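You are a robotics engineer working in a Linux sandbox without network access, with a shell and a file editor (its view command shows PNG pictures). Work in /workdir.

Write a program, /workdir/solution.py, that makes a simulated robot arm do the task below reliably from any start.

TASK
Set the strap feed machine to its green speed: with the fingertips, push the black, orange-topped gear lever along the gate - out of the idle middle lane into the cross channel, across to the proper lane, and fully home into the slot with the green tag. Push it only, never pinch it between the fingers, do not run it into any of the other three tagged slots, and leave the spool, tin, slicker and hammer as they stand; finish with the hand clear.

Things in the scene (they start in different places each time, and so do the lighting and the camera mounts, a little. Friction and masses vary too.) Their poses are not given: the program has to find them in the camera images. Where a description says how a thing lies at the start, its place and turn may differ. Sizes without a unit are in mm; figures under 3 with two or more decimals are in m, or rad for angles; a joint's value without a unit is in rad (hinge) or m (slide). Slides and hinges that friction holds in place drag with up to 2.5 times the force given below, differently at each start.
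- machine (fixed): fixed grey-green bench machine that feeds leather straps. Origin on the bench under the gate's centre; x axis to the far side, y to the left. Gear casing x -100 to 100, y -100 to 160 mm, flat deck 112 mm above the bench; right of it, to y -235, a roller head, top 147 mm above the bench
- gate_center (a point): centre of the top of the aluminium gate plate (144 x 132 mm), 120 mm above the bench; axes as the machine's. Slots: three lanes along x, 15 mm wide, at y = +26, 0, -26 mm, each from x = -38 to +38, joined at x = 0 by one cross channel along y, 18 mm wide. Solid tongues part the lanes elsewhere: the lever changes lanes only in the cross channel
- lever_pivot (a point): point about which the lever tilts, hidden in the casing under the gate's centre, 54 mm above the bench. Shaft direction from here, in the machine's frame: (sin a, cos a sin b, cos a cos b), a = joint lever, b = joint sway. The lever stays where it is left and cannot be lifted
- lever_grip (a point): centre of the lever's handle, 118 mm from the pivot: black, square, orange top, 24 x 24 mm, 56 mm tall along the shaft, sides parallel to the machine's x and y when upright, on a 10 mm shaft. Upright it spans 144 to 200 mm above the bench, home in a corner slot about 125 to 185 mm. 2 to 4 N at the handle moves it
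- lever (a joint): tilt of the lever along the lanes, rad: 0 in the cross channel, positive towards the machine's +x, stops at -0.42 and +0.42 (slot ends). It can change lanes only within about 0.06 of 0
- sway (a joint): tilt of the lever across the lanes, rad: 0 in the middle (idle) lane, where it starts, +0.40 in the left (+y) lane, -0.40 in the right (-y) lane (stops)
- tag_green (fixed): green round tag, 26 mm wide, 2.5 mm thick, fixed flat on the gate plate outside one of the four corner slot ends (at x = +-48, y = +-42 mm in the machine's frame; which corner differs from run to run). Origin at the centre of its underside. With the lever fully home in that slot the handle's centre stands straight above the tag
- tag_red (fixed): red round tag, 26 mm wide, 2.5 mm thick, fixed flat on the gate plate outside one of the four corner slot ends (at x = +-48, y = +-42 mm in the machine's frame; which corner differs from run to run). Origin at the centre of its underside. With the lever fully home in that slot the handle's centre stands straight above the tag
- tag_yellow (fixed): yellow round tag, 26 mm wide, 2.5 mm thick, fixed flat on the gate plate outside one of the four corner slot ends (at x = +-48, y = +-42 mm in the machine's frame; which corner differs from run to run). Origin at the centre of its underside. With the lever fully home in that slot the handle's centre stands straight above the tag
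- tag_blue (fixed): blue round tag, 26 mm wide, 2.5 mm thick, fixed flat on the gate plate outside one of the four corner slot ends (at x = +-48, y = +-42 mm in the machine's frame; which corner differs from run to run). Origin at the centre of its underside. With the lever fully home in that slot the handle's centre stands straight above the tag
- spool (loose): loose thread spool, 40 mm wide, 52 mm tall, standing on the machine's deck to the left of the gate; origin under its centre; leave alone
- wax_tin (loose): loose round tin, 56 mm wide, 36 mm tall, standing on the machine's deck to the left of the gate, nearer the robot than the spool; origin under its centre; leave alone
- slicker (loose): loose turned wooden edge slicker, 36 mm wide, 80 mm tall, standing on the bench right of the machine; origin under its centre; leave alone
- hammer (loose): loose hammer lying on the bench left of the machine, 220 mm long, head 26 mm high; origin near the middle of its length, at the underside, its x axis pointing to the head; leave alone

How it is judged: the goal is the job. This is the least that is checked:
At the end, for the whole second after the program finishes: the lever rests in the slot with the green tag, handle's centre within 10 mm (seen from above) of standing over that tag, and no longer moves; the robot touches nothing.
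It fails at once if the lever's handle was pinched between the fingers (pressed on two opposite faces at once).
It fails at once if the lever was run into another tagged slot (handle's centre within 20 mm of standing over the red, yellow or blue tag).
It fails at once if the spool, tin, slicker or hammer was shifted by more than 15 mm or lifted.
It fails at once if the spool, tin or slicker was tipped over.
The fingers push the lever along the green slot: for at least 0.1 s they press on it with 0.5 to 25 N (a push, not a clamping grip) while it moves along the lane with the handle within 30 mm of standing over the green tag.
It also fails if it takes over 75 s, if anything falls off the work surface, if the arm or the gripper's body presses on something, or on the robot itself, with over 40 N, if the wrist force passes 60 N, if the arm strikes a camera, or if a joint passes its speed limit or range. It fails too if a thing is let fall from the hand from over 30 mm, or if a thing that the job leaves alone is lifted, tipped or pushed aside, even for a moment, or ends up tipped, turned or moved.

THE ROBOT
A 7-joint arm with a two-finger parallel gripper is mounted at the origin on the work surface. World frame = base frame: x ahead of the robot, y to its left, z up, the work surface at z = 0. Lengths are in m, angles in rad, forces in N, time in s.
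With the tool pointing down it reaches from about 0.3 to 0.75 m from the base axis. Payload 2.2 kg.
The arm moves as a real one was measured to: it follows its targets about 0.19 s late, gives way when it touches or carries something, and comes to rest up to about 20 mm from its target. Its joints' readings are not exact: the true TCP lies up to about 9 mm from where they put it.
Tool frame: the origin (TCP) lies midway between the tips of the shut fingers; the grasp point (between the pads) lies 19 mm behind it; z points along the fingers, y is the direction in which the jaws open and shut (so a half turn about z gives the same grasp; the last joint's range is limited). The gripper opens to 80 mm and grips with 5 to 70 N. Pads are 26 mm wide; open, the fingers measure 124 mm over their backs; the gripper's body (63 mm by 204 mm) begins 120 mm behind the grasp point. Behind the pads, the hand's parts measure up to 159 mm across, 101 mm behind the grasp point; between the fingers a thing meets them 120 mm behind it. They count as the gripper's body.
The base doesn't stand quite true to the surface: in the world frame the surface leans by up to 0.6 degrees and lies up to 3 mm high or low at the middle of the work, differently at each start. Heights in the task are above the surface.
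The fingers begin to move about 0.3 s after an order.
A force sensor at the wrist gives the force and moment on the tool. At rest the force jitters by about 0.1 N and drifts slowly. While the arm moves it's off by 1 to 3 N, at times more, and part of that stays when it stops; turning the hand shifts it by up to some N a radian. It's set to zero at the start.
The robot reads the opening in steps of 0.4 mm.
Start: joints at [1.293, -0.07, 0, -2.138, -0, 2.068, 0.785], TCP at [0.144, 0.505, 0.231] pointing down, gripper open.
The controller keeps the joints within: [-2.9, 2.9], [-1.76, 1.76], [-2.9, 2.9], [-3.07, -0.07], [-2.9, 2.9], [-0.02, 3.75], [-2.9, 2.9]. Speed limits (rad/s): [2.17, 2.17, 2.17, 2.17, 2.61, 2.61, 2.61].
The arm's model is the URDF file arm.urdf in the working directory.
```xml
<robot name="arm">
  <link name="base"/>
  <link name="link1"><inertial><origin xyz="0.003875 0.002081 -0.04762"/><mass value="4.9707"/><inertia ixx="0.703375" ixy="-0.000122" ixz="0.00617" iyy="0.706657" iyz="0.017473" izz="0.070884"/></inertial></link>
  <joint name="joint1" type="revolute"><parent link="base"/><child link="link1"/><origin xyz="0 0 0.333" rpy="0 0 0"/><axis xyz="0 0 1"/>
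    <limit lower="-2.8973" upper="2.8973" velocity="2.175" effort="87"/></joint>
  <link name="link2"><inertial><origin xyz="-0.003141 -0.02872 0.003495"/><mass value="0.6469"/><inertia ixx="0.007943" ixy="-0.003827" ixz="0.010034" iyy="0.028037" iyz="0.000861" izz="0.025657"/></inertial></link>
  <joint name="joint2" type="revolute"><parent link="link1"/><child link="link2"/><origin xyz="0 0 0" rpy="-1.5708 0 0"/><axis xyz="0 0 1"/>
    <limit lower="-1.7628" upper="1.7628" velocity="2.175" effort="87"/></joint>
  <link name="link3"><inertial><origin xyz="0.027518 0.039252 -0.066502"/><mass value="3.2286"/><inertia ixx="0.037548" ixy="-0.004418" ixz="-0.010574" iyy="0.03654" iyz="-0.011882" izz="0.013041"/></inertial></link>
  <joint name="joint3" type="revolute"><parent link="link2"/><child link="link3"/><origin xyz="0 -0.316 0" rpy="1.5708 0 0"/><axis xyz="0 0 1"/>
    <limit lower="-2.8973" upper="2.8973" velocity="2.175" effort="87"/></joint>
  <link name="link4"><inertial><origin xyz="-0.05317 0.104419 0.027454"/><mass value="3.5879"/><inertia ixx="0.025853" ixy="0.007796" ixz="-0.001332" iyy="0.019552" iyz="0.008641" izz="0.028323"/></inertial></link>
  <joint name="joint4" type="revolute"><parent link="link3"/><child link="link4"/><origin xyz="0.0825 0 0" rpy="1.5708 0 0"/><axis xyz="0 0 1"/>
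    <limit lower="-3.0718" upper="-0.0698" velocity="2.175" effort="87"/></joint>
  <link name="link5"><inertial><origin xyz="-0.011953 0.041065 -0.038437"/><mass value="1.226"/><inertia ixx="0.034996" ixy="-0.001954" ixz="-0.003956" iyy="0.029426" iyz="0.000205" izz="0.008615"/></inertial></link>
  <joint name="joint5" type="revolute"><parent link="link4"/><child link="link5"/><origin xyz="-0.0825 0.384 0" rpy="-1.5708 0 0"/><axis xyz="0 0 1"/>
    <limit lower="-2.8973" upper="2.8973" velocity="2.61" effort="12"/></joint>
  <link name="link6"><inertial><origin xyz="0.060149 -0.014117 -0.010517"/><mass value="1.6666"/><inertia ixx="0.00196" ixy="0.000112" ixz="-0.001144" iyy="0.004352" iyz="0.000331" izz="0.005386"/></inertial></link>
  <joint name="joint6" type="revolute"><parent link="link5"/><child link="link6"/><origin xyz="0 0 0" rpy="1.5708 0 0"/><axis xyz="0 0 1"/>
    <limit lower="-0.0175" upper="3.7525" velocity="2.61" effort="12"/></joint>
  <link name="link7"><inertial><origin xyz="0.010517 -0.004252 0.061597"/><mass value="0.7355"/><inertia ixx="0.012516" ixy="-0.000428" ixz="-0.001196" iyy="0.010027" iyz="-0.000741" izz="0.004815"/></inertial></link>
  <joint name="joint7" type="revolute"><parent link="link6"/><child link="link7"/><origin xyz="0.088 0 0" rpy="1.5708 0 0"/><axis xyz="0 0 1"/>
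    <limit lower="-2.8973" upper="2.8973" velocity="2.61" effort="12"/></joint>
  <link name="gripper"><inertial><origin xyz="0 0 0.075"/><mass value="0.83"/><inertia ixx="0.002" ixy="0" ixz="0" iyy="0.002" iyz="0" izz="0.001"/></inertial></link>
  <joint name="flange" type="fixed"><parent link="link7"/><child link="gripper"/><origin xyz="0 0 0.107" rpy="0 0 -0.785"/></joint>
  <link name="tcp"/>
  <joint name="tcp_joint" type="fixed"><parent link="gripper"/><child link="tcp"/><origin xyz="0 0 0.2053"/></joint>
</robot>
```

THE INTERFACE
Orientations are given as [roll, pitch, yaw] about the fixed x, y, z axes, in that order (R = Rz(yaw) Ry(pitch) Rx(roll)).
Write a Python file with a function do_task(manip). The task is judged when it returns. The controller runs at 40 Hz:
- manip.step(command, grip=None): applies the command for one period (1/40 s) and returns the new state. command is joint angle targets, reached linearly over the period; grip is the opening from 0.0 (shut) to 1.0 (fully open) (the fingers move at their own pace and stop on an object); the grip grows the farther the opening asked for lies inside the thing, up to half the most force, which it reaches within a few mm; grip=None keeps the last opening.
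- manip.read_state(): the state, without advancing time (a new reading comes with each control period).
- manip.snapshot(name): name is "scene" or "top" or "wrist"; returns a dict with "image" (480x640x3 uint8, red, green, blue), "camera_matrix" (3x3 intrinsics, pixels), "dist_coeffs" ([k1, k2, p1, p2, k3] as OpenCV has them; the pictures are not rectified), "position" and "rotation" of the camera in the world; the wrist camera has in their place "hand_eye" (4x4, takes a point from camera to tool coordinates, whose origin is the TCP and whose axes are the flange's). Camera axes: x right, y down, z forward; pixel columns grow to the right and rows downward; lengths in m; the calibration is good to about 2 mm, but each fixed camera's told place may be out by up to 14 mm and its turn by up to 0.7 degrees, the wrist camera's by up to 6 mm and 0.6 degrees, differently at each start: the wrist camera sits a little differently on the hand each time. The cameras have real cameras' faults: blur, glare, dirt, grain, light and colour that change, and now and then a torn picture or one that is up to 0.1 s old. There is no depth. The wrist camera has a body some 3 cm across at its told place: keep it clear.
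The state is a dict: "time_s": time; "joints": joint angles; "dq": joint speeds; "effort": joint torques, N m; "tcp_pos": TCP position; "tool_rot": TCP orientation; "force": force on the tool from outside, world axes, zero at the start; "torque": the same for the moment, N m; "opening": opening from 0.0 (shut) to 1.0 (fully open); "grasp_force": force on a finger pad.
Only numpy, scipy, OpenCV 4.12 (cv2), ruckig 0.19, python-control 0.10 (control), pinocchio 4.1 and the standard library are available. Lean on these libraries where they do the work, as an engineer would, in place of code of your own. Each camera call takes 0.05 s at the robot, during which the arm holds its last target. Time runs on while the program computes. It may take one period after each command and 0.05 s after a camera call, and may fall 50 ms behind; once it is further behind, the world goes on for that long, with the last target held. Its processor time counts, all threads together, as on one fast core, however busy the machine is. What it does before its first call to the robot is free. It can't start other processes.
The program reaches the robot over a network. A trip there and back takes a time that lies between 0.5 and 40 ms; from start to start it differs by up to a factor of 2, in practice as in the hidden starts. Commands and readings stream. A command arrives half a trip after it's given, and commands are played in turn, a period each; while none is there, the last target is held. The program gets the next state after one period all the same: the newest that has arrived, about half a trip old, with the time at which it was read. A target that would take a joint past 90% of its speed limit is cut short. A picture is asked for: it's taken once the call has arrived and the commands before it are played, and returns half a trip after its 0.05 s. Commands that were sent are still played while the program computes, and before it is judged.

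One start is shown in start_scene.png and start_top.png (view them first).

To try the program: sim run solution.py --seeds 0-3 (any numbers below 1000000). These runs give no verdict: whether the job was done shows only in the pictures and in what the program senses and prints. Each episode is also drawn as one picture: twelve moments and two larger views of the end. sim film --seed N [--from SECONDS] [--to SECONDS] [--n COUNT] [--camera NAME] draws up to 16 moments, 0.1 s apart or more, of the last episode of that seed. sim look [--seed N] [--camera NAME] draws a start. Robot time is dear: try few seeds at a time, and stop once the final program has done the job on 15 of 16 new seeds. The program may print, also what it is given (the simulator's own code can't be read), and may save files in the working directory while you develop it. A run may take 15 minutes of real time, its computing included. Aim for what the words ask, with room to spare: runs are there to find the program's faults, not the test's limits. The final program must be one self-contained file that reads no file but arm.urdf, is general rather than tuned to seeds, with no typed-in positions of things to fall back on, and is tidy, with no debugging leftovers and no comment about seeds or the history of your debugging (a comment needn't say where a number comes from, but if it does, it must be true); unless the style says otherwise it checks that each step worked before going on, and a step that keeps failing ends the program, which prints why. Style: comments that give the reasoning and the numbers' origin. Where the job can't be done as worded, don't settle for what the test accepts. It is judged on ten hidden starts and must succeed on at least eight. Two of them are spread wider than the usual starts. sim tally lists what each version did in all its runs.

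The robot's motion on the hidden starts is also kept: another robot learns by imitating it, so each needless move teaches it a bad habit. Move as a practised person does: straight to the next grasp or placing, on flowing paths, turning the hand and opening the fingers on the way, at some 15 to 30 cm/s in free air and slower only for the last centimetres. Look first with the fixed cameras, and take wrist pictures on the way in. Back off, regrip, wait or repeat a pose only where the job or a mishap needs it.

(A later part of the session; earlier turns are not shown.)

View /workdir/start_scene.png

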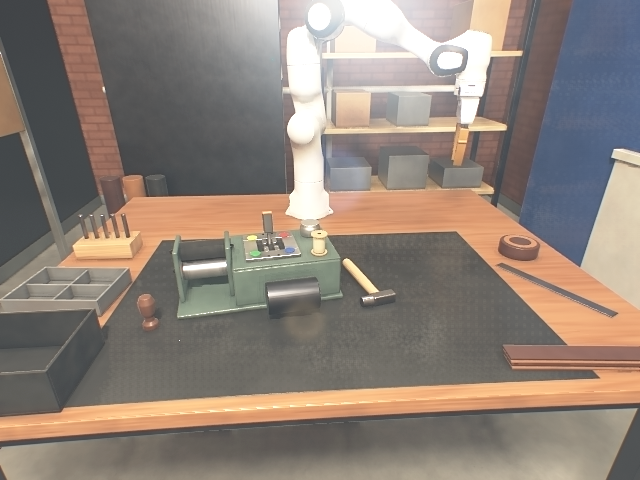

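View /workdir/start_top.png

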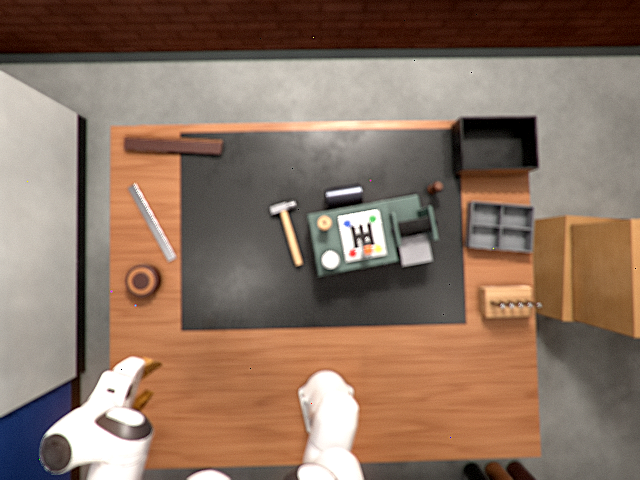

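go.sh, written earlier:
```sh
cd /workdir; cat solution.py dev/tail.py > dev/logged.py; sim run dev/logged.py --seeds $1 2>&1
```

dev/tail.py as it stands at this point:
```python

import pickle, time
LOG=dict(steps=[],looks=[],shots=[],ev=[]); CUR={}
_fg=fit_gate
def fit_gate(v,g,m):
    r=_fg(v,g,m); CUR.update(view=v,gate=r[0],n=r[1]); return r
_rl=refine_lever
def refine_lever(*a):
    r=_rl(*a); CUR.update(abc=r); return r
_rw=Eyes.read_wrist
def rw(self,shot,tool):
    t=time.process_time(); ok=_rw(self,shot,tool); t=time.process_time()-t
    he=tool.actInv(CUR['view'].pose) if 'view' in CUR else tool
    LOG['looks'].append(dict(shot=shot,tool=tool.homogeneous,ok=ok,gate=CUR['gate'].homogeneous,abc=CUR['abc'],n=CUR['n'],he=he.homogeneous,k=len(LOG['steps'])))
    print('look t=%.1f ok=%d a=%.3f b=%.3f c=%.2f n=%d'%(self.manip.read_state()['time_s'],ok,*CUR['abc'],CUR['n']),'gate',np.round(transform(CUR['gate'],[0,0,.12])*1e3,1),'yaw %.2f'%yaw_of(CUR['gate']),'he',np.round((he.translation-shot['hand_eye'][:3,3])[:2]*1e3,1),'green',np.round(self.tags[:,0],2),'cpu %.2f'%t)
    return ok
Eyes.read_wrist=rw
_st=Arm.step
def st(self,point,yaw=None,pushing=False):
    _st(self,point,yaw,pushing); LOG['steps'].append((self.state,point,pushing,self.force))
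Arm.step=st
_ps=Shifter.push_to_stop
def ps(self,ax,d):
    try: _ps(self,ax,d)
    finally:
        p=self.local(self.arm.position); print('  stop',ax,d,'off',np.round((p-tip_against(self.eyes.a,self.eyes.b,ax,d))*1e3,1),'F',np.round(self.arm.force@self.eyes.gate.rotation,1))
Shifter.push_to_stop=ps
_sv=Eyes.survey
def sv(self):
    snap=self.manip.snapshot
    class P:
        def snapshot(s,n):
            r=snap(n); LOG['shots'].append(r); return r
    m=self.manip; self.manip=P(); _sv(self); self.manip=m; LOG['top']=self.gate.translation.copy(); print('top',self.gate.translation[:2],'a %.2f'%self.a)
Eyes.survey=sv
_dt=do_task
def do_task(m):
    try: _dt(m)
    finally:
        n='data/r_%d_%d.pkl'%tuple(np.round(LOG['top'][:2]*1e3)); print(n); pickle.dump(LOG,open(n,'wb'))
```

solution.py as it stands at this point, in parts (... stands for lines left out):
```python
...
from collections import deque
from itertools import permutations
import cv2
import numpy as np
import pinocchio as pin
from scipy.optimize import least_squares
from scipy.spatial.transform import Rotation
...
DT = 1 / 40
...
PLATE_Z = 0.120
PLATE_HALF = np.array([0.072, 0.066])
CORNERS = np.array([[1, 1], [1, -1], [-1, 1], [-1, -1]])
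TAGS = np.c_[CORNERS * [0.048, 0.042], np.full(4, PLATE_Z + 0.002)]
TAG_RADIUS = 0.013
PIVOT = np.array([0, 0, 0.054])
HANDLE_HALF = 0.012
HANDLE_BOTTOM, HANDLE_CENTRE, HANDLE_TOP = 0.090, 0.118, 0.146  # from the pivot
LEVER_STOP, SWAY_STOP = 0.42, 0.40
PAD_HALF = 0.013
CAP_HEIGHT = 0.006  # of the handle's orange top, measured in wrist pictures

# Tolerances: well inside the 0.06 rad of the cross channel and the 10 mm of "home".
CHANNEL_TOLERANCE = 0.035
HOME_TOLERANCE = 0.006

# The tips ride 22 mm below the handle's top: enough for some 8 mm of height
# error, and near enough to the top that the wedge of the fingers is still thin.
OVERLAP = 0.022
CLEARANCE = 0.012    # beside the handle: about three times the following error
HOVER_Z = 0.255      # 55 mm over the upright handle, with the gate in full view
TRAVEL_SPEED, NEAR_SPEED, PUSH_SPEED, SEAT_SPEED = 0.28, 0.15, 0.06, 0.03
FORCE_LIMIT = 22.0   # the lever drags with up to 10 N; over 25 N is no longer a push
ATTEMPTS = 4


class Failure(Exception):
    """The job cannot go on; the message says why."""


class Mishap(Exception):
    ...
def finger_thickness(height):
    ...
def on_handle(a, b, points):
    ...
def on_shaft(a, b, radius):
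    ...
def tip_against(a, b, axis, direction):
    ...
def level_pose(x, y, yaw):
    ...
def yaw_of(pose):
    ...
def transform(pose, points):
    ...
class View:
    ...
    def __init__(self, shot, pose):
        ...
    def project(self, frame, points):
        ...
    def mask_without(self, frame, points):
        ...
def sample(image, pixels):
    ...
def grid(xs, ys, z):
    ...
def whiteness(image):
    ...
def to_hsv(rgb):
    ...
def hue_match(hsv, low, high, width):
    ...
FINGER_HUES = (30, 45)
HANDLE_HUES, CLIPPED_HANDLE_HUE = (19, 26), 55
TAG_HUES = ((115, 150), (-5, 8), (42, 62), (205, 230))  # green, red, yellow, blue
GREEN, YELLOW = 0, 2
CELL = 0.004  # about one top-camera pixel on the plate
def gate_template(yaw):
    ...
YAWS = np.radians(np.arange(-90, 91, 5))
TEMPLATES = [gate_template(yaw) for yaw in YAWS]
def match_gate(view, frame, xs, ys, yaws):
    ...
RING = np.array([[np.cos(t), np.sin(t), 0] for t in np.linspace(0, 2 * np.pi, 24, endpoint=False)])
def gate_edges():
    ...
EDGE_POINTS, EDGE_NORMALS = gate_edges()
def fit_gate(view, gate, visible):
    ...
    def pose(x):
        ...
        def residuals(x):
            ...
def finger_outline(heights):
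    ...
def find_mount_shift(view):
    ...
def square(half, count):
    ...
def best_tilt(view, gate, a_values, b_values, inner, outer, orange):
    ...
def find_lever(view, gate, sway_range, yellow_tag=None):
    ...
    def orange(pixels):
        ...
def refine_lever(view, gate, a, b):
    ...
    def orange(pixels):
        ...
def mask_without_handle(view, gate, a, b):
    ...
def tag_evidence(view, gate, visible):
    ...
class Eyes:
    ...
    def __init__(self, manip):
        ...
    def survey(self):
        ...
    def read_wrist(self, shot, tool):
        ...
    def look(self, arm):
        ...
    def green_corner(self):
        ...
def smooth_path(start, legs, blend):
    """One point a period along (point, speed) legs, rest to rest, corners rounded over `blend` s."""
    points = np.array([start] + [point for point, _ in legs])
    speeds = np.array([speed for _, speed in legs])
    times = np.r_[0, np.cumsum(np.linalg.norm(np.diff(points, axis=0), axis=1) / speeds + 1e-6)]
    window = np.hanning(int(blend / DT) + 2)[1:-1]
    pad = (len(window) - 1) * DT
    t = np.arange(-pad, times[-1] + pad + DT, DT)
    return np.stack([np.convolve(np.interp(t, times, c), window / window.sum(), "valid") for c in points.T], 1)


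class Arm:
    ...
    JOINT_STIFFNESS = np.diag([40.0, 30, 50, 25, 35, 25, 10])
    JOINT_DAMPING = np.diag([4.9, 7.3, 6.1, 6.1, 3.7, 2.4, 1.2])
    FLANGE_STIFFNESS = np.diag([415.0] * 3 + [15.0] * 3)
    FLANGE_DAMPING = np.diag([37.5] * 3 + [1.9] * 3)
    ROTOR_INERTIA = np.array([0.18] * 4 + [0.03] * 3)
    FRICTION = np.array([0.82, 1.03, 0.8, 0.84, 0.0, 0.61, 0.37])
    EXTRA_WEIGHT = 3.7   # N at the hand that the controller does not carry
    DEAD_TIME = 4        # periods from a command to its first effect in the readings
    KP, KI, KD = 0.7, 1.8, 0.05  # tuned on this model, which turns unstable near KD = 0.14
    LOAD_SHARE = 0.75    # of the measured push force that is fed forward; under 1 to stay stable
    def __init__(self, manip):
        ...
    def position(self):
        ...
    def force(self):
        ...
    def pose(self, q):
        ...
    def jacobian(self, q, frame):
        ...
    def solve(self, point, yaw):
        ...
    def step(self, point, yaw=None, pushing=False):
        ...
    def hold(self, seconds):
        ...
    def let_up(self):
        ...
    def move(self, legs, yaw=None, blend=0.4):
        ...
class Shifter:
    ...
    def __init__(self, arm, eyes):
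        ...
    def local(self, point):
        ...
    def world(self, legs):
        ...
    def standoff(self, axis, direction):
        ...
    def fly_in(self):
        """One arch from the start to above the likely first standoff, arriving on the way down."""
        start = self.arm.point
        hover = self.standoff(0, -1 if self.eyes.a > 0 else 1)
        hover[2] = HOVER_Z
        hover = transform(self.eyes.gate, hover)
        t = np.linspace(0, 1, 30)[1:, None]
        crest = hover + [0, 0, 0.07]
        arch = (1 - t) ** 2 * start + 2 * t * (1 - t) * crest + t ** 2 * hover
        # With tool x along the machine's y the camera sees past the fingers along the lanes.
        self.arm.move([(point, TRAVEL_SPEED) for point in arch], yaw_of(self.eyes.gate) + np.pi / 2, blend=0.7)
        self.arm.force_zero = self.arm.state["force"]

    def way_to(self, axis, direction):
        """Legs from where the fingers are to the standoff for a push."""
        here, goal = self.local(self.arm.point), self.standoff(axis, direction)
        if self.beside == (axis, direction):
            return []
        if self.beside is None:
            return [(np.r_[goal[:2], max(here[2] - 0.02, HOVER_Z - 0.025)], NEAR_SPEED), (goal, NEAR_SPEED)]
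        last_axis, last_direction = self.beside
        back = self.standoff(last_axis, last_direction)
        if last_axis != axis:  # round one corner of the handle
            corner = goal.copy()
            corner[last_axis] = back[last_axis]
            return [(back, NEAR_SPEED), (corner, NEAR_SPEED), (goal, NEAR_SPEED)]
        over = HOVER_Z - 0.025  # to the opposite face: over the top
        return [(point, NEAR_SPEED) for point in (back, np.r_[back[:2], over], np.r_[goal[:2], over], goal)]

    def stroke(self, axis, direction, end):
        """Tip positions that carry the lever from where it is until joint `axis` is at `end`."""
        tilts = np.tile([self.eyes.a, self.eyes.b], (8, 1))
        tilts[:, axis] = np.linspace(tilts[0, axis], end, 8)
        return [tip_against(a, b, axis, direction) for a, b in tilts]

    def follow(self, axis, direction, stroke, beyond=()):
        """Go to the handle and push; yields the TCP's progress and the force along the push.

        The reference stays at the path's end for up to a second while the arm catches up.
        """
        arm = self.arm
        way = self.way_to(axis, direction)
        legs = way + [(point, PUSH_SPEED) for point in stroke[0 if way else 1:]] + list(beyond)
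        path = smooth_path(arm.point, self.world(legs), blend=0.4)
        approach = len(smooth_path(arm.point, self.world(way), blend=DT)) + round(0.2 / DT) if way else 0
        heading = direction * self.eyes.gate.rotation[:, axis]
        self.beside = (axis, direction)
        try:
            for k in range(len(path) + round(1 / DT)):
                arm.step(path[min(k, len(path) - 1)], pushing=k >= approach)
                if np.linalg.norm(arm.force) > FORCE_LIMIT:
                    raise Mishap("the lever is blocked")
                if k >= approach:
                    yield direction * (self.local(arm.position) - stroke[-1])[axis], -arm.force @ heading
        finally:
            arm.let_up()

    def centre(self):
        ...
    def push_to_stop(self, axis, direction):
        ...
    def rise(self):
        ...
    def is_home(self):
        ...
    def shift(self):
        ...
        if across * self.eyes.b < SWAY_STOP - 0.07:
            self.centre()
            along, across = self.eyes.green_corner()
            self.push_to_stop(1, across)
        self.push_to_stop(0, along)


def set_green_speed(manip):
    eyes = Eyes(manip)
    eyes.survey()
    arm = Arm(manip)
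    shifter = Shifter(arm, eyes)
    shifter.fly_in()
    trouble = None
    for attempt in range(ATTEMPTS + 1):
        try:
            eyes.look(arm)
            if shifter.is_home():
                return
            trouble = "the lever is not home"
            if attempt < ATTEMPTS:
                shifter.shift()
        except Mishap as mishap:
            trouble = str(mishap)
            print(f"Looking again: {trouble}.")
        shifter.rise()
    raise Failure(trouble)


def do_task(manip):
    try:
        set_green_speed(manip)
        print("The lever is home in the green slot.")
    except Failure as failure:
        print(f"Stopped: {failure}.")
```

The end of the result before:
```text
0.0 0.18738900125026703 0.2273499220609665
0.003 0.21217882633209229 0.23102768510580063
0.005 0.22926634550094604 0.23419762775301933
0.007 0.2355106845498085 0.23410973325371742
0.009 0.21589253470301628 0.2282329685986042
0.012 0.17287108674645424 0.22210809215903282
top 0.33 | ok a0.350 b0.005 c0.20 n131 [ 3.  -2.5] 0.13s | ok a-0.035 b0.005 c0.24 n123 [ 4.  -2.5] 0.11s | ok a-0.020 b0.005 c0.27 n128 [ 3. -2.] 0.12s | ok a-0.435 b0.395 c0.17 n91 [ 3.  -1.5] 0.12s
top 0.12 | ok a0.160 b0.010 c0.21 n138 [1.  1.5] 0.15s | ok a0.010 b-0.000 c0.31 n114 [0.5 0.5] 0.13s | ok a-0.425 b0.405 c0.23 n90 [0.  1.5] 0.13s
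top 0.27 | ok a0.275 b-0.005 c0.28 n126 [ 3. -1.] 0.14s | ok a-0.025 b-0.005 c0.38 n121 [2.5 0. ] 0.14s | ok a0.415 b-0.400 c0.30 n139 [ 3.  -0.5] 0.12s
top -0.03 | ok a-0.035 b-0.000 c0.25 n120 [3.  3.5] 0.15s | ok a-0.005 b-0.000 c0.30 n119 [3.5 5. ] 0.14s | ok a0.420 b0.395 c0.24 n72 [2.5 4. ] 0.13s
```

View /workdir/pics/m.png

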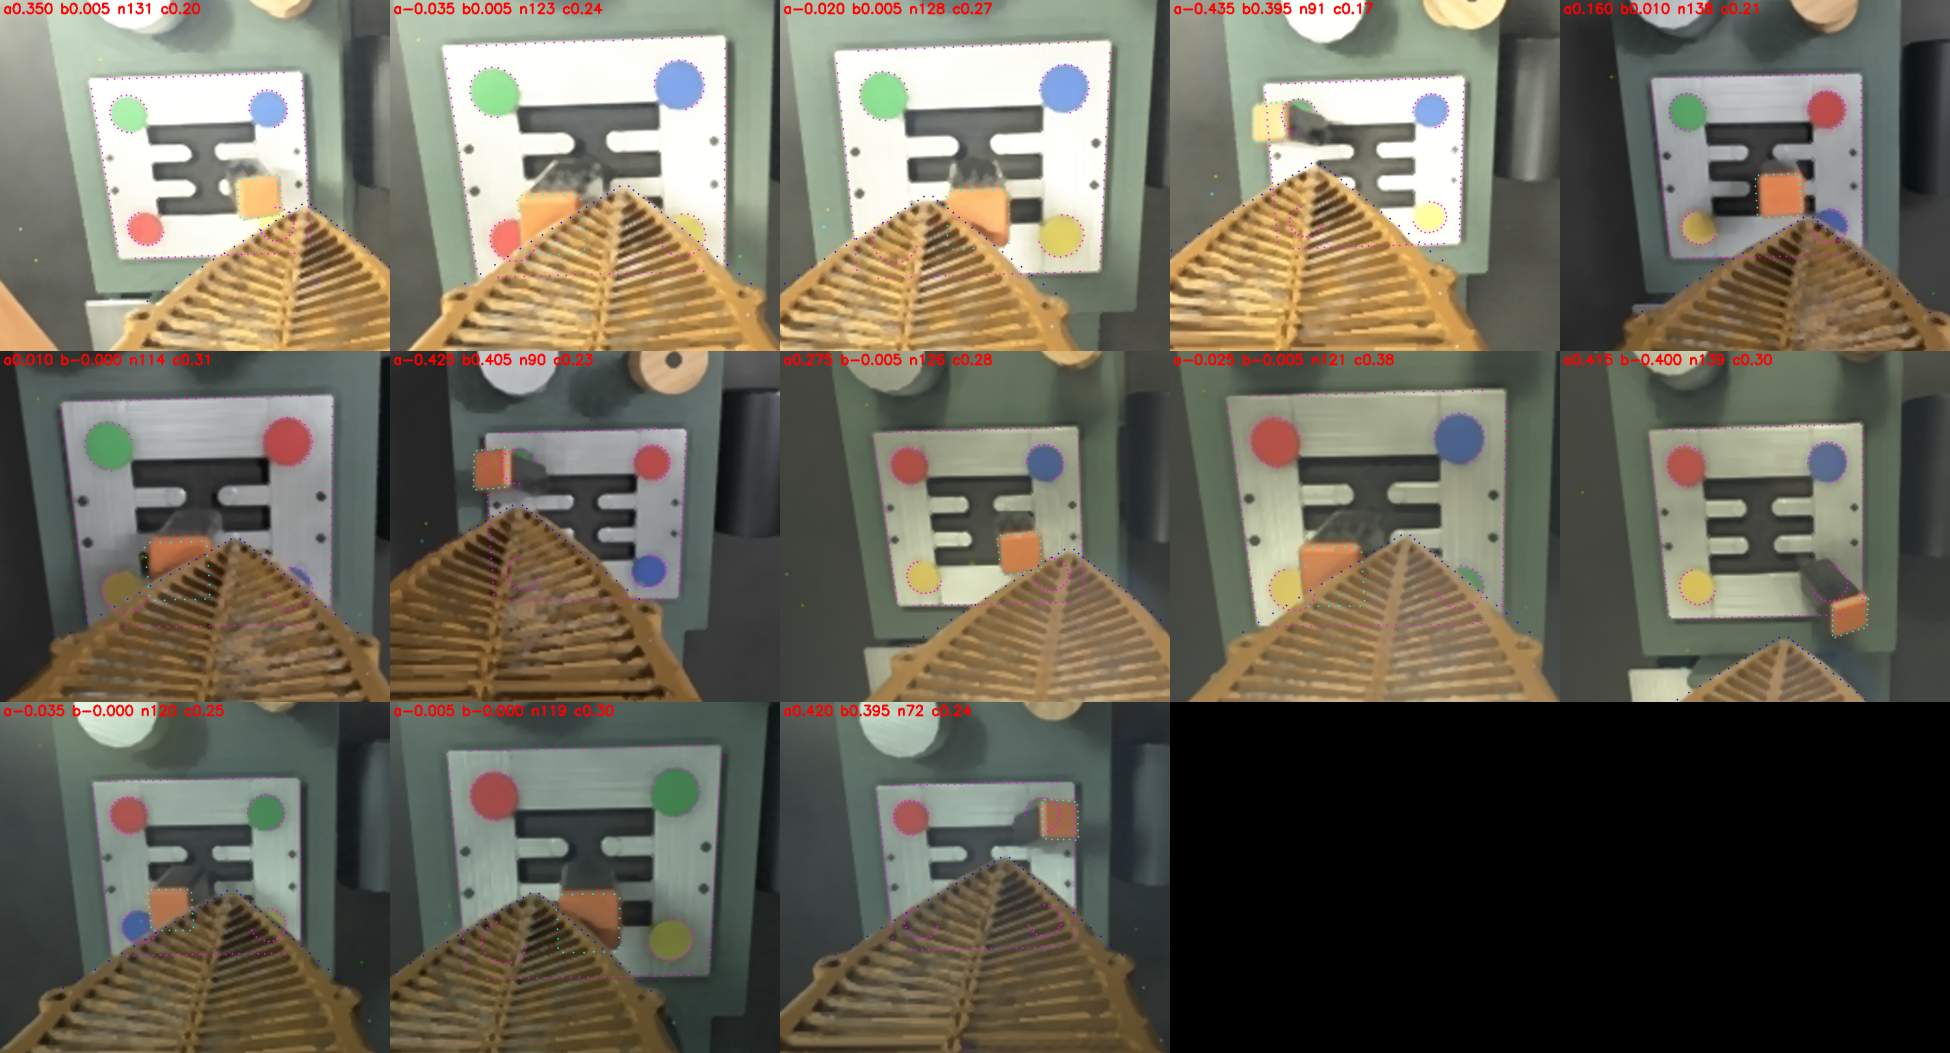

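```bash
cd /workdir; python3 - <<'E'
s=open('solution.py').read()
def rep(a,b):
    global s
    assert s.count(a)==1,(s.count(a),a); s=s.replace(a,b)
def between(a,b,new):
    global s
    i=s.index(a); j=s.index(b,i); s=s[:i]+new+s[j:]
rep("CHANNEL_TOLERANCE = 0.035","CHANNEL_TOLERANCE = 0.042")
rep("""    return np.stack([np.convolve(np.interp(t, times, c), window / window.sum(), "valid") for c in points.T], 1)
""","""    path = np.stack([np.convolve(np.interp(t, times, c), window / window.sum(), "valid") for c in points.T], 1)
    # The window's tails barely move and would only lengthen each stop.
    moving = np.minimum(*(np.linalg.norm(path - end, axis=1) for end in points[[0, -1]])) > 0.0001
    return np.r_[path[moving], points[-1:]]
""")
rep("        self.arm.force_zero = self.arm.state[\"force\"]\n","")
between("    def follow(","def set_green_speed",'''    def push(self, axis, direction, stroke, done, beyond=()):
        """Go to the handle and push along a stroke; True once done(progress, force) holds.

        Progress is the TCP's distance past the stroke's end, force the push along it.
        The reference waits at the path's end for up to a second while the arm catches up.
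        """
        arm, blend = self.arm, 0.4
        way = self.way_to(axis, direction)
        legs = way + [(point, PUSH_SPEED) for point in stroke[0 if way else 1:]] + list(beyond)
        path = smooth_path(arm.point, self.world(legs), blend)
        approach = len(smooth_path(arm.point, self.world(way), DT)) + blend / 2 / DT if way else 0
        heading = direction * self.eyes.gate.rotation[:, axis]
        self.beside = (axis, direction)
        try:
            for k in range(len(path) + round(1 / DT)):
                arm.step(path[min(k, len(path) - 1)], pushing=k >= approach)
                if np.linalg.norm(arm.force) > FORCE_LIMIT:
                    raise Mishap("the lever is blocked")
                progress = direction * (self.local(arm.position) - stroke[-1])[axis]
                if k >= approach and done(progress, -arm.force @ heading):
                    return True
            return False
        finally:
            arm.let_up()

    def centre(self):
        """Push the lever into the cross channel, which has no stop to feel for."""
        eyes, slack = self.eyes, np.zeros(3)
        for _ in range(ATTEMPTS):
            if abs(eyes.a) < CHANNEL_TOLERANCE:
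                return
            direction = -1 if eyes.a > 0 else 1
            if self.beside != (0, direction):
                slack[0] = 0
            self.push(0, direction, self.stroke(0, direction, 0.0) + slack, lambda progress, _: progress > -COAST)
            self.arm.hold(0.075)  # so that the picture shows the lever at rest
            eyes.look(self.arm)
            # If the push fell short, the next one allows for where the fingers really meet the handle.
            gap = self.local(self.arm.position) - tip_against(eyes.a, eyes.b, 0, direction)
            slack[0] = direction * np.clip(direction * gap[0], 0, 0.012)
        if abs(eyes.a) >= CHANNEL_TOLERANCE:
            raise Mishap("the lever does not come to the cross channel")

    def push_to_stop(self, axis, direction):
        """Push until the force rises clearly above the lever's drag, near where the stop must be."""
        end = direction * (LEVER_STOP, SWAY_STOP)[axis]
        stroke = self.stroke(axis, direction, end)
        recent, drag = deque(maxlen=3), []

        def seated(progress, force):
            recent.append(force)
            if -0.025 < progress < -0.006:
                drag.append(force)
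            # The sensor is off by up to 3 N on the move, and the drag itself wavers.
            usual = np.median(drag) if len(drag) > 4 else MOST_DRAG
            return progress > -0.006 and np.mean(recent) > 1.1 * usual + 3.5

        # The fingers bend about 1 mm/N, so the path has to run on well past the stop.
        past = stroke[-1] + direction * 0.02 * np.eye(3)[axis]
        if not self.push(axis, direction, stroke, seated, [(past, SEAT_SPEED)]):
            raise Mishap("the lever's stop was not felt")
        if axis == 0:
            self.eyes.a = end
        else:
            self.eyes.b = end

    def rise(self, most_y):
        """Back off the handle and lift to HOVER_Z, no farther left than `most_y`.

        The fingers hide what lies to their right, so `most_y` decides how much is seen.
        """
        point, legs = self.local(self.arm.point), []
        if self.beside is not None:
            axis, direction = self.beside
            point = point - direction * CLEARANCE * np.eye(3)[axis]
            legs = [(point, NEAR_SPEED), (np.r_[point[:2], CLEAR_Z], LIFT_SPEED)]
        self.beside = None
        self.arm.move(self.world(legs + [([point[0], min(point[1], most_y), HOVER_Z], LIFT_SPEED)]))

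    def is_home(self):
        centre = on_shaft(self.eyes.a, self.eyes.b, HANDLE_CENTRE)
        return np.linalg.norm(centre[:2] - self.eyes.green_corner() * TAGS[0, :2]) < HOME_TOLERANCE

    def shift(self):
        """Make whichever of the three pushes the lever still needs."""
        along, across = self.eyes.green_corner()
        if across * self.eyes.b < SWAY_STOP - 0.05:
            self.centre()
            along, across = self.eyes.green_corner()  # now with one more picture to go by
            self.push_to_stop(1, across)
        self.push_to_stop(0, along)


''')
between("    trouble = None\n","def do_task",'''    for attempt in range(ATTEMPTS + 1):
        trouble = "the lever is not home"
        try:
            eyes.look(arm)
            if shifter.is_home():
                return
            if attempt < ATTEMPTS:
                arm.force_zero = arm.state["force"]  # at rest and clear, with the hand turned as it will stay
                shifter.shift()
                shifter.rise(most_y=0.02)
        except Mishap as mishap:
            trouble = str(mishap)
            print(f"Mishap: {trouble}.")
            shifter.rise(most_y=-0.065)  # from here the handle shows wherever it stands
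    raise Failure(trouble)


''')
rep("return [tip_against(a, b, axis, direction) for a, b in tilts]","return np.array([tip_against(a, b, axis, direction) for a, b in tilts])")
between("HOVER_Z = ","ATTEMPTS = 4",'''HOVER_Z = 0.255      # high enough for the camera to see the gate past the fingers
CLEAR_Z = 0.225      # 25 mm over the upright handle
COAST = 0.003        # the arm runs on by about this much when a push is called off
TRAVEL_SPEED, LIFT_SPEED, NEAR_SPEED, PUSH_SPEED, SEAT_SPEED = 0.28, 0.2, 0.15, 0.06, 0.03
MOST_DRAG = 10.0     # 2.5 times the 4 N that the task names
FORCE_LIMIT = 22.0   # over 25 N is no longer a push
''')
between("        here, goal = self.local","        last_axis, last_direction",'''        goal = self.standoff(axis, direction)
        if self.beside == (axis, direction):
            return []
        if self.beside is None:
            return [(np.r_[goal[:2], CLEAR_Z], NEAR_SPEED), (goal, NEAR_SPEED)]
''')
between("        over = HOVER_Z","    def stroke",'''        over_the_top = back, np.r_[back[:2], CLEAR_Z], np.r_[goal[:2], CLEAR_Z], goal
        return [(point, NEAR_SPEED) for point in over_the_top]

''')
open('solution.py','w').write(s)
s=open('dev/tail.py').read()
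s=s.replace("_sv=Eyes.survey","""_lk=Eyes.look
def lk(self,arm):
    _lk(self,arm)
    p=transform(self.gate.inverse(),arm.position)
    if p[2]<.2:
        d=-1 if p[0]>0 else 1; F=np.median([np.linalg.norm(s[3][:2]) for s in LOG['steps'][-12:-3]])
        print('  centre dir',d,'tip',np.round(p*1e3,1),'slack %.1f'%(1e3*d*(p-tip_against(self.a,self.b,0,d))[0]),'F %.1f'%F)
Eyes.look=lk
_sv=Eyes.survey""")
open('dev/tail.py','w').write(s)
s=open('dev/fake.py').read().replace("sh.rise()","sh.rise(.02)")
open('dev/fake.py','w').write(s)
E
python3 dev/fake.py | grep '^[(a-z]'; mkdir -p data/old; mv data/r_* data/old; bash dev/go.sh 4-11
```

```text
(0.55, -0.05, -0.4) 0.35 3 (-1, 1) T10.4 [-0.42  0.4 ] [[0.35, 0.35], [-0.0, -0.0]] Fmax 10.0 fly [0.957 1.632 1.191] near [1.699 2.812 1.726]
(0.55, -0.05, -0.4) 0.35 9 (-1, -1) T10.5 [-0.42 -0.4 ] [[0.35, 0.35], [0.006, 0.006]] Fmax 17.1 fly [0.957 1.632 1.191] near [2.381 2.325 1.934]
(0.68, 0.05, 0.2) 0.35 6 (1, -1) T10.5 [ 0.42 -0.4 ] [[0.35, 0.35], [0.009, 0.009]] Fmax 14.4 fly [11.78   4.001  4.052] near [6.231 6.084 4.772]
(0.6, 0.25, 0.5) -0.1 9 (1, 1) T9.7 [0.42 0.4 ] [[-0.1, -0.1], [-0.027, -0.027]] Fmax 17.0 fly [3.143 2.973 1.456] near [2.656 3.201 4.753]
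(0.6, 0.25, 0.5) -0.1 2 (1, 1) T8.9 [0.42 0.4 ] [[-0.1, -0.1], [-0.005, -0.005]] Fmax 8.7 fly [2.685 1.98  1.618] near [2.377 3.428 4.238]
(0.6, 0, 0) -0.3 5 (1, 1) T9.9 [0.42 0.4 ] [[-0.3, -0.3], [-0.005, -0.005]] Fmax 14.1 fly [1.771 2.981 1.18 ] near [2.244 3.196 2.748]
seed 4: ran (10.19 s, 0.14 s of it while the program computed)
  peaks (forces smoothed over 0.04 s; joint_speed as a share of its limit): {'wrist_N': 9.9, 'joint_speed': 0.3}
  printed:
    top [ 0.636 -0.06 ] a -0.00
    look t=3.4 ok=1 a=-0.030 b=0.010 c=0.26 n=135 gate [653.8 -69.5 123.1] yaw -0.44 he [-1.5  0.5] green [0.   0.51 0.   0.  ] cpu 0.33
      stop 1 -1 off [ 0.1 -3.7 -0.4] F [1.2 7.  0.9]
      stop 0 1 off [-2.   0.   0.8] F [-7.3  1.4  0.7]
    look t=8.9 ok=1 a=0.410 b=-0.395 c=0.29 n=135 gate [650.6 -71.3 120.7] yaw -0.44 he [-1.5  0. ] green [0.   0.51 0.   0.  ] cpu 0.30
    The lever is home in the green slot.
    data/r_636_-60.pkl
seed 5: ran (11.46 s, 0.1 s of it while the program computed)
  peaks (forces smoothed over 0.04 s; joint_speed as a share of its limit): {'wrist_N': 7.63, 'joint_speed': 0.3}
  printed:
    top [0.648 0.028] a -0.24
    look t=3.1 ok=1 a=-0.295 b=-0.000 c=0.26 n=131 gate [657.5  24.5 122.5] yaw -0.40 he [-6. -1.] green [0.  0.  0.  0.3] cpu 0.39
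    look t=4.9 ok=1 a=0.040 b=-0.000 c=0.30 n=101 gate [655.5  24.4 121.7] yaw -0.40 he [-5.7 -1.5] green [0.  0.  0.  0.3] cpu 0.13
      centre dir 1 tip [-20.5   0.7 177. ] slack -2.7 F 2.2
      stop 1 -1 off [ 0.  -4.7 -0.9] F [-0.5  8.1  1. ]
      stop 0 -1 off [-4.2 -0.6  1.3] F [6.  0.1 0.5]
    look t=10.1 ok=1 a=-0.430 b=-0.390 c=0.18 n=133 gate [655.4  23.4 120.7] yaw -0.40 he [-6.  -1.5] green [0.  0.  0.  0.3] cpu 0.13
    The lever is home in the green slot.
    data/r_648_28.pkl
seed 6: ran (12.07 s, 0.14 s of it while the program computed)
  peaks (forces smoothed over 0.04 s; joint_speed as a share of its limit): {'wrist_N': 8.97, 'joint_speed': 0.42}
  printed:
    top [0.636 0.052] a 0.30
    look t=3.4 ok=1 a=0.310 b=0.005 c=0.14 n=134 gate [643.4  52.4 128.6] yaw -0.27 he [ 2. -2.] green [0.  0.2 0.  0. ] cpu 0.19
    look t=5.3 ok=1 a=-0.015 b=-0.005 c=0.14 n=113 gate [642.7  57.  130.1] yaw -0.27 he [ 4. -4.] green [0.  0.2 0.  0. ] cpu 0.56
      centre dir -1 tip [ 24.   -5.3 173.5] slack -2.5 F 3.3
      stop 1 -1 off [-0.8 -8.9 -0.4] F [ 0.8  6.9 -0.6]
      stop 0 1 off [ 4.5  0.8 -0.1] F [-6.1  0.6  0.3]
    look t=10.8 ok=1 a=0.420 b=-0.405 c=0.17 n=138 gate [643.   53.7 128.7] yaw -0.27 he [ 2. -2.] green [0.  0.2 0.  0. ] cpu 0.12
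    The lever is home in the green slot.
    data/r_636_52.pkl
seed 7: ran (11.46 s, 0.23 s of it while the program computed)
  peaks (forces smoothed over 0.04 s; joint_speed as a share of its limit): {'wrist_N': 8.93, 'joint_speed': 0.3}
  printed:
    top [0.56 0.1 ] a 0.18
    look t=3.1 ok=1 a=0.250 b=0.005 c=0.26 n=113 gate [567.9  97.9 125.1] yaw 0.11 he [2.  1.5] green [0.63 0.   0.   0.  ] cpu 0.40
    look t=4.9 ok=1 a=-0.015 b=-0.005 c=0.21 n=108 gate [568.  100.7 126.8] yaw 0.11 he [2.5 2. ] green [1.09 0.   0.   0.  ] cpu 0.45
      centre dir -1 tip [ 20.7  -3.5 174.2] slack 0.8 F 3.3
      stop 1 1 off [-0.7  5.  -1.1] F [ 0.5 -7.1  1.6]
      stop 0 1 off [ 2.7 -0.6 -0.2] F [-6.9 -0.3  0.7]
    look t=10.1 ok=1 a=0.415 b=0.395 c=0.21 n=83 gate [569.1  99.6 125.4] yaw 0.11 he [2. 2.] green [1.09 0.   0.   0.01] cpu 0.12
    The lever is home in the green slot.
    data/r_560_100.pkl
seed 8: ran (11.46 s, 0.19 s of it while the program computed)
  peaks (forces smoothed over 0.04 s; joint_speed as a share of its limit): {'wrist_N': 9.71, 'joint_speed': 0.4}
  printed:
    top [0.592 0.248] a 0.27
    look t=2.9 ok=1 a=0.280 b=-0.000 c=0.17 n=137 gate [599.2 255.1 122.1] yaw 0.10 he [1.5 2. ] green [0.   0.   0.55 0.  ] cpu 0.30
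    look t=4.7 ok=1 a=-0.010 b=-0.010 c=0.23 n=104 gate [598.7 257.2 123.9] yaw 0.10 he [1.8 2.2] green [0.   0.   0.86 0.  ] cpu 0.43
      centre dir -1 tip [ 22.5  -3.3 173.4] slack -0.2 F 2.6
      stop 1 1 off [0.9 5.3 0. ] F [ 0.5 -7.1  0.9]
      stop 0 -1 off [-4.4 -0.8  1.7] F [ 6.2 -0.9  0.4]
    look t=10.2 ok=1 a=-0.440 b=0.395 c=0.20 n=99 gate [599.9 258.4 124.9] yaw 0.10 he [1.5 2. ] green [0.   0.   0.86 0.  ] cpu 0.22
    The lever is home in the green slot.
    data/r_592_248.pkl
seed 9: ran (11.87 s, 0.22 s of it while the program computed)
  peaks (forces smoothed over 0.04 s; joint_speed as a share of its limit): {'wrist_N': 10.54, 'joint_speed': 0.31}
  printed:
    top [0.608 0.02 ] a -0.21
    look t=3.1 ok=1 a=-0.305 b=-0.000 c=0.23 n=117 gate [607.7  10.9 126. ] yaw 0.02 he [-0.5 -2. ] green [0.   0.   0.   0.08] cpu 0.52
    look t=5.0 ok=1 a=0.015 b=-0.005 c=0.28 n=103 gate [606.4  10.  124.8] yaw 0.02 he [-0.2 -2. ] green [0.   0.   0.   0.08] cpu 0.25
      centre dir 1 tip [-21.7   0.4 177.5] slack -0.2 F 2.4
      stop 1 -1 off [-0.6 -8.7  1.3] F [ 1.3  8.3 -0.7]
      stop 0 -1 off [-6.9 -0.1  1.5] F [6.1 0.2 0.5]
    look t=10.5 ok=1 a=-0.435 b=-0.400 c=0.18 n=135 gate [605.9   9.2 124.7] yaw 0.02 he [-0.5 -2. ] green [0.   0.   0.   0.08] cpu 0.20
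    The lever is home in the green slot.
    data/r_608_20.pkl
seed 10: ran (11.17 s, 0.09 s of it while the program computed)
  peaks (forces smoothed over 0.04 s; joint_speed as a share of its limit): {'wrist_N': 8.23, 'joint_speed': 0.33}
  printed:
    top [ 0.56  -0.092] a -0.06
    look t=3.3 ok=1 a=-0.095 b=0.010 c=0.23 n=138 gate [ 572.4 -101.3  122.1] yaw -0.22 he [2. 3.] green [0.   0.   0.54 0.  ] cpu 0.46
    look t=4.7 ok=1 a=0.015 b=0.005 c=0.30 n=124 gate [ 571.8 -101.5  122.2] yaw -0.22 he [2.  3.2] green [0.   0.   0.91 0.  ] cpu 0.12
      centre dir 1 tip [-22.2   0.5 178.6] slack -0.7 F 3.1
      stop 1 1 off [-0.5  5.6  1.8] F [ 1.  -6.4  0.6]
      stop 0 -1 off [-0.  -1.6  1.9] F [ 6.  -0.5  0.2]
    look t=9.8 ok=1 a=-0.430 b=0.405 c=0.22 n=100 gate [ 572.6 -101.6  121.2] yaw -0.22 he [2. 3.] green [0.   0.   0.91 0.  ] cpu 0.13
    The lever is home in the green slot.
    data/r_560_-92.pkl
seed 11: ran (11.82 s, 0.14 s of it while the program computed)
  peaks (forces smoothed over 0.04 s; joint_speed as a share of its limit): {'wrist_N': 8.31, 'joint_speed': 0.36}
  printed:
    top [0.608 0.052] a 0.30
    look t=3.4 ok=1 a=0.305 b=-0.005 c=0.28 n=122 gate [633.5  44.5 115.6] yaw -0.40 he [ 4.5 -2. ] green [0.   0.   0.41 0.01] cpu 0.43
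    look t=5.4 ok=1 a=-0.035 b=-0.010 c=0.32 n=92 gate [633.6  46.4 118.3] yaw -0.40 he [ 4.8 -2. ] green [0.   0.   0.8  0.01] cpu 0.21
      centre dir -1 tip [ 22.5  -3.3 171.7] slack -3.9 F 3.1
      stop 1 1 off [ 0.5  4.3 -0.4] F [ 0.7 -5.9  2.8]
      stop 0 -1 off [-2.5 -0.8  0.6] F [6.6 0.1 0.6]
    look t=10.5 ok=1 a=-0.435 b=0.395 c=0.28 n=101 gate [635.6  47.5 120.5] yaw -0.40 he [ 4.5 -2. ] green [0.   0.   0.8  0.01] cpu 0.14
    The lever is home in the green slot.
    data/r_608_52.pkl
seed 4 drawn, picture: /workdir/pics/film_28_4.png
seed 5 drawn, picture: /workdir/pics/film_28_5.png
seed 6 drawn, picture: /workdir/pics/film_28_6.png
seed 7 drawn, picture: /workdir/pics/film_28_7.png
seed 8 drawn, picture: /workdir/pics/film_28_8.png
seed 9 drawn, picture: /workdir/pics/film_28_9.png
seed 10 drawn, picture: /workdir/pics/film_28_10.png
seed 11 drawn, picture: /workdir/pics/film_28_11.png
8 run
```

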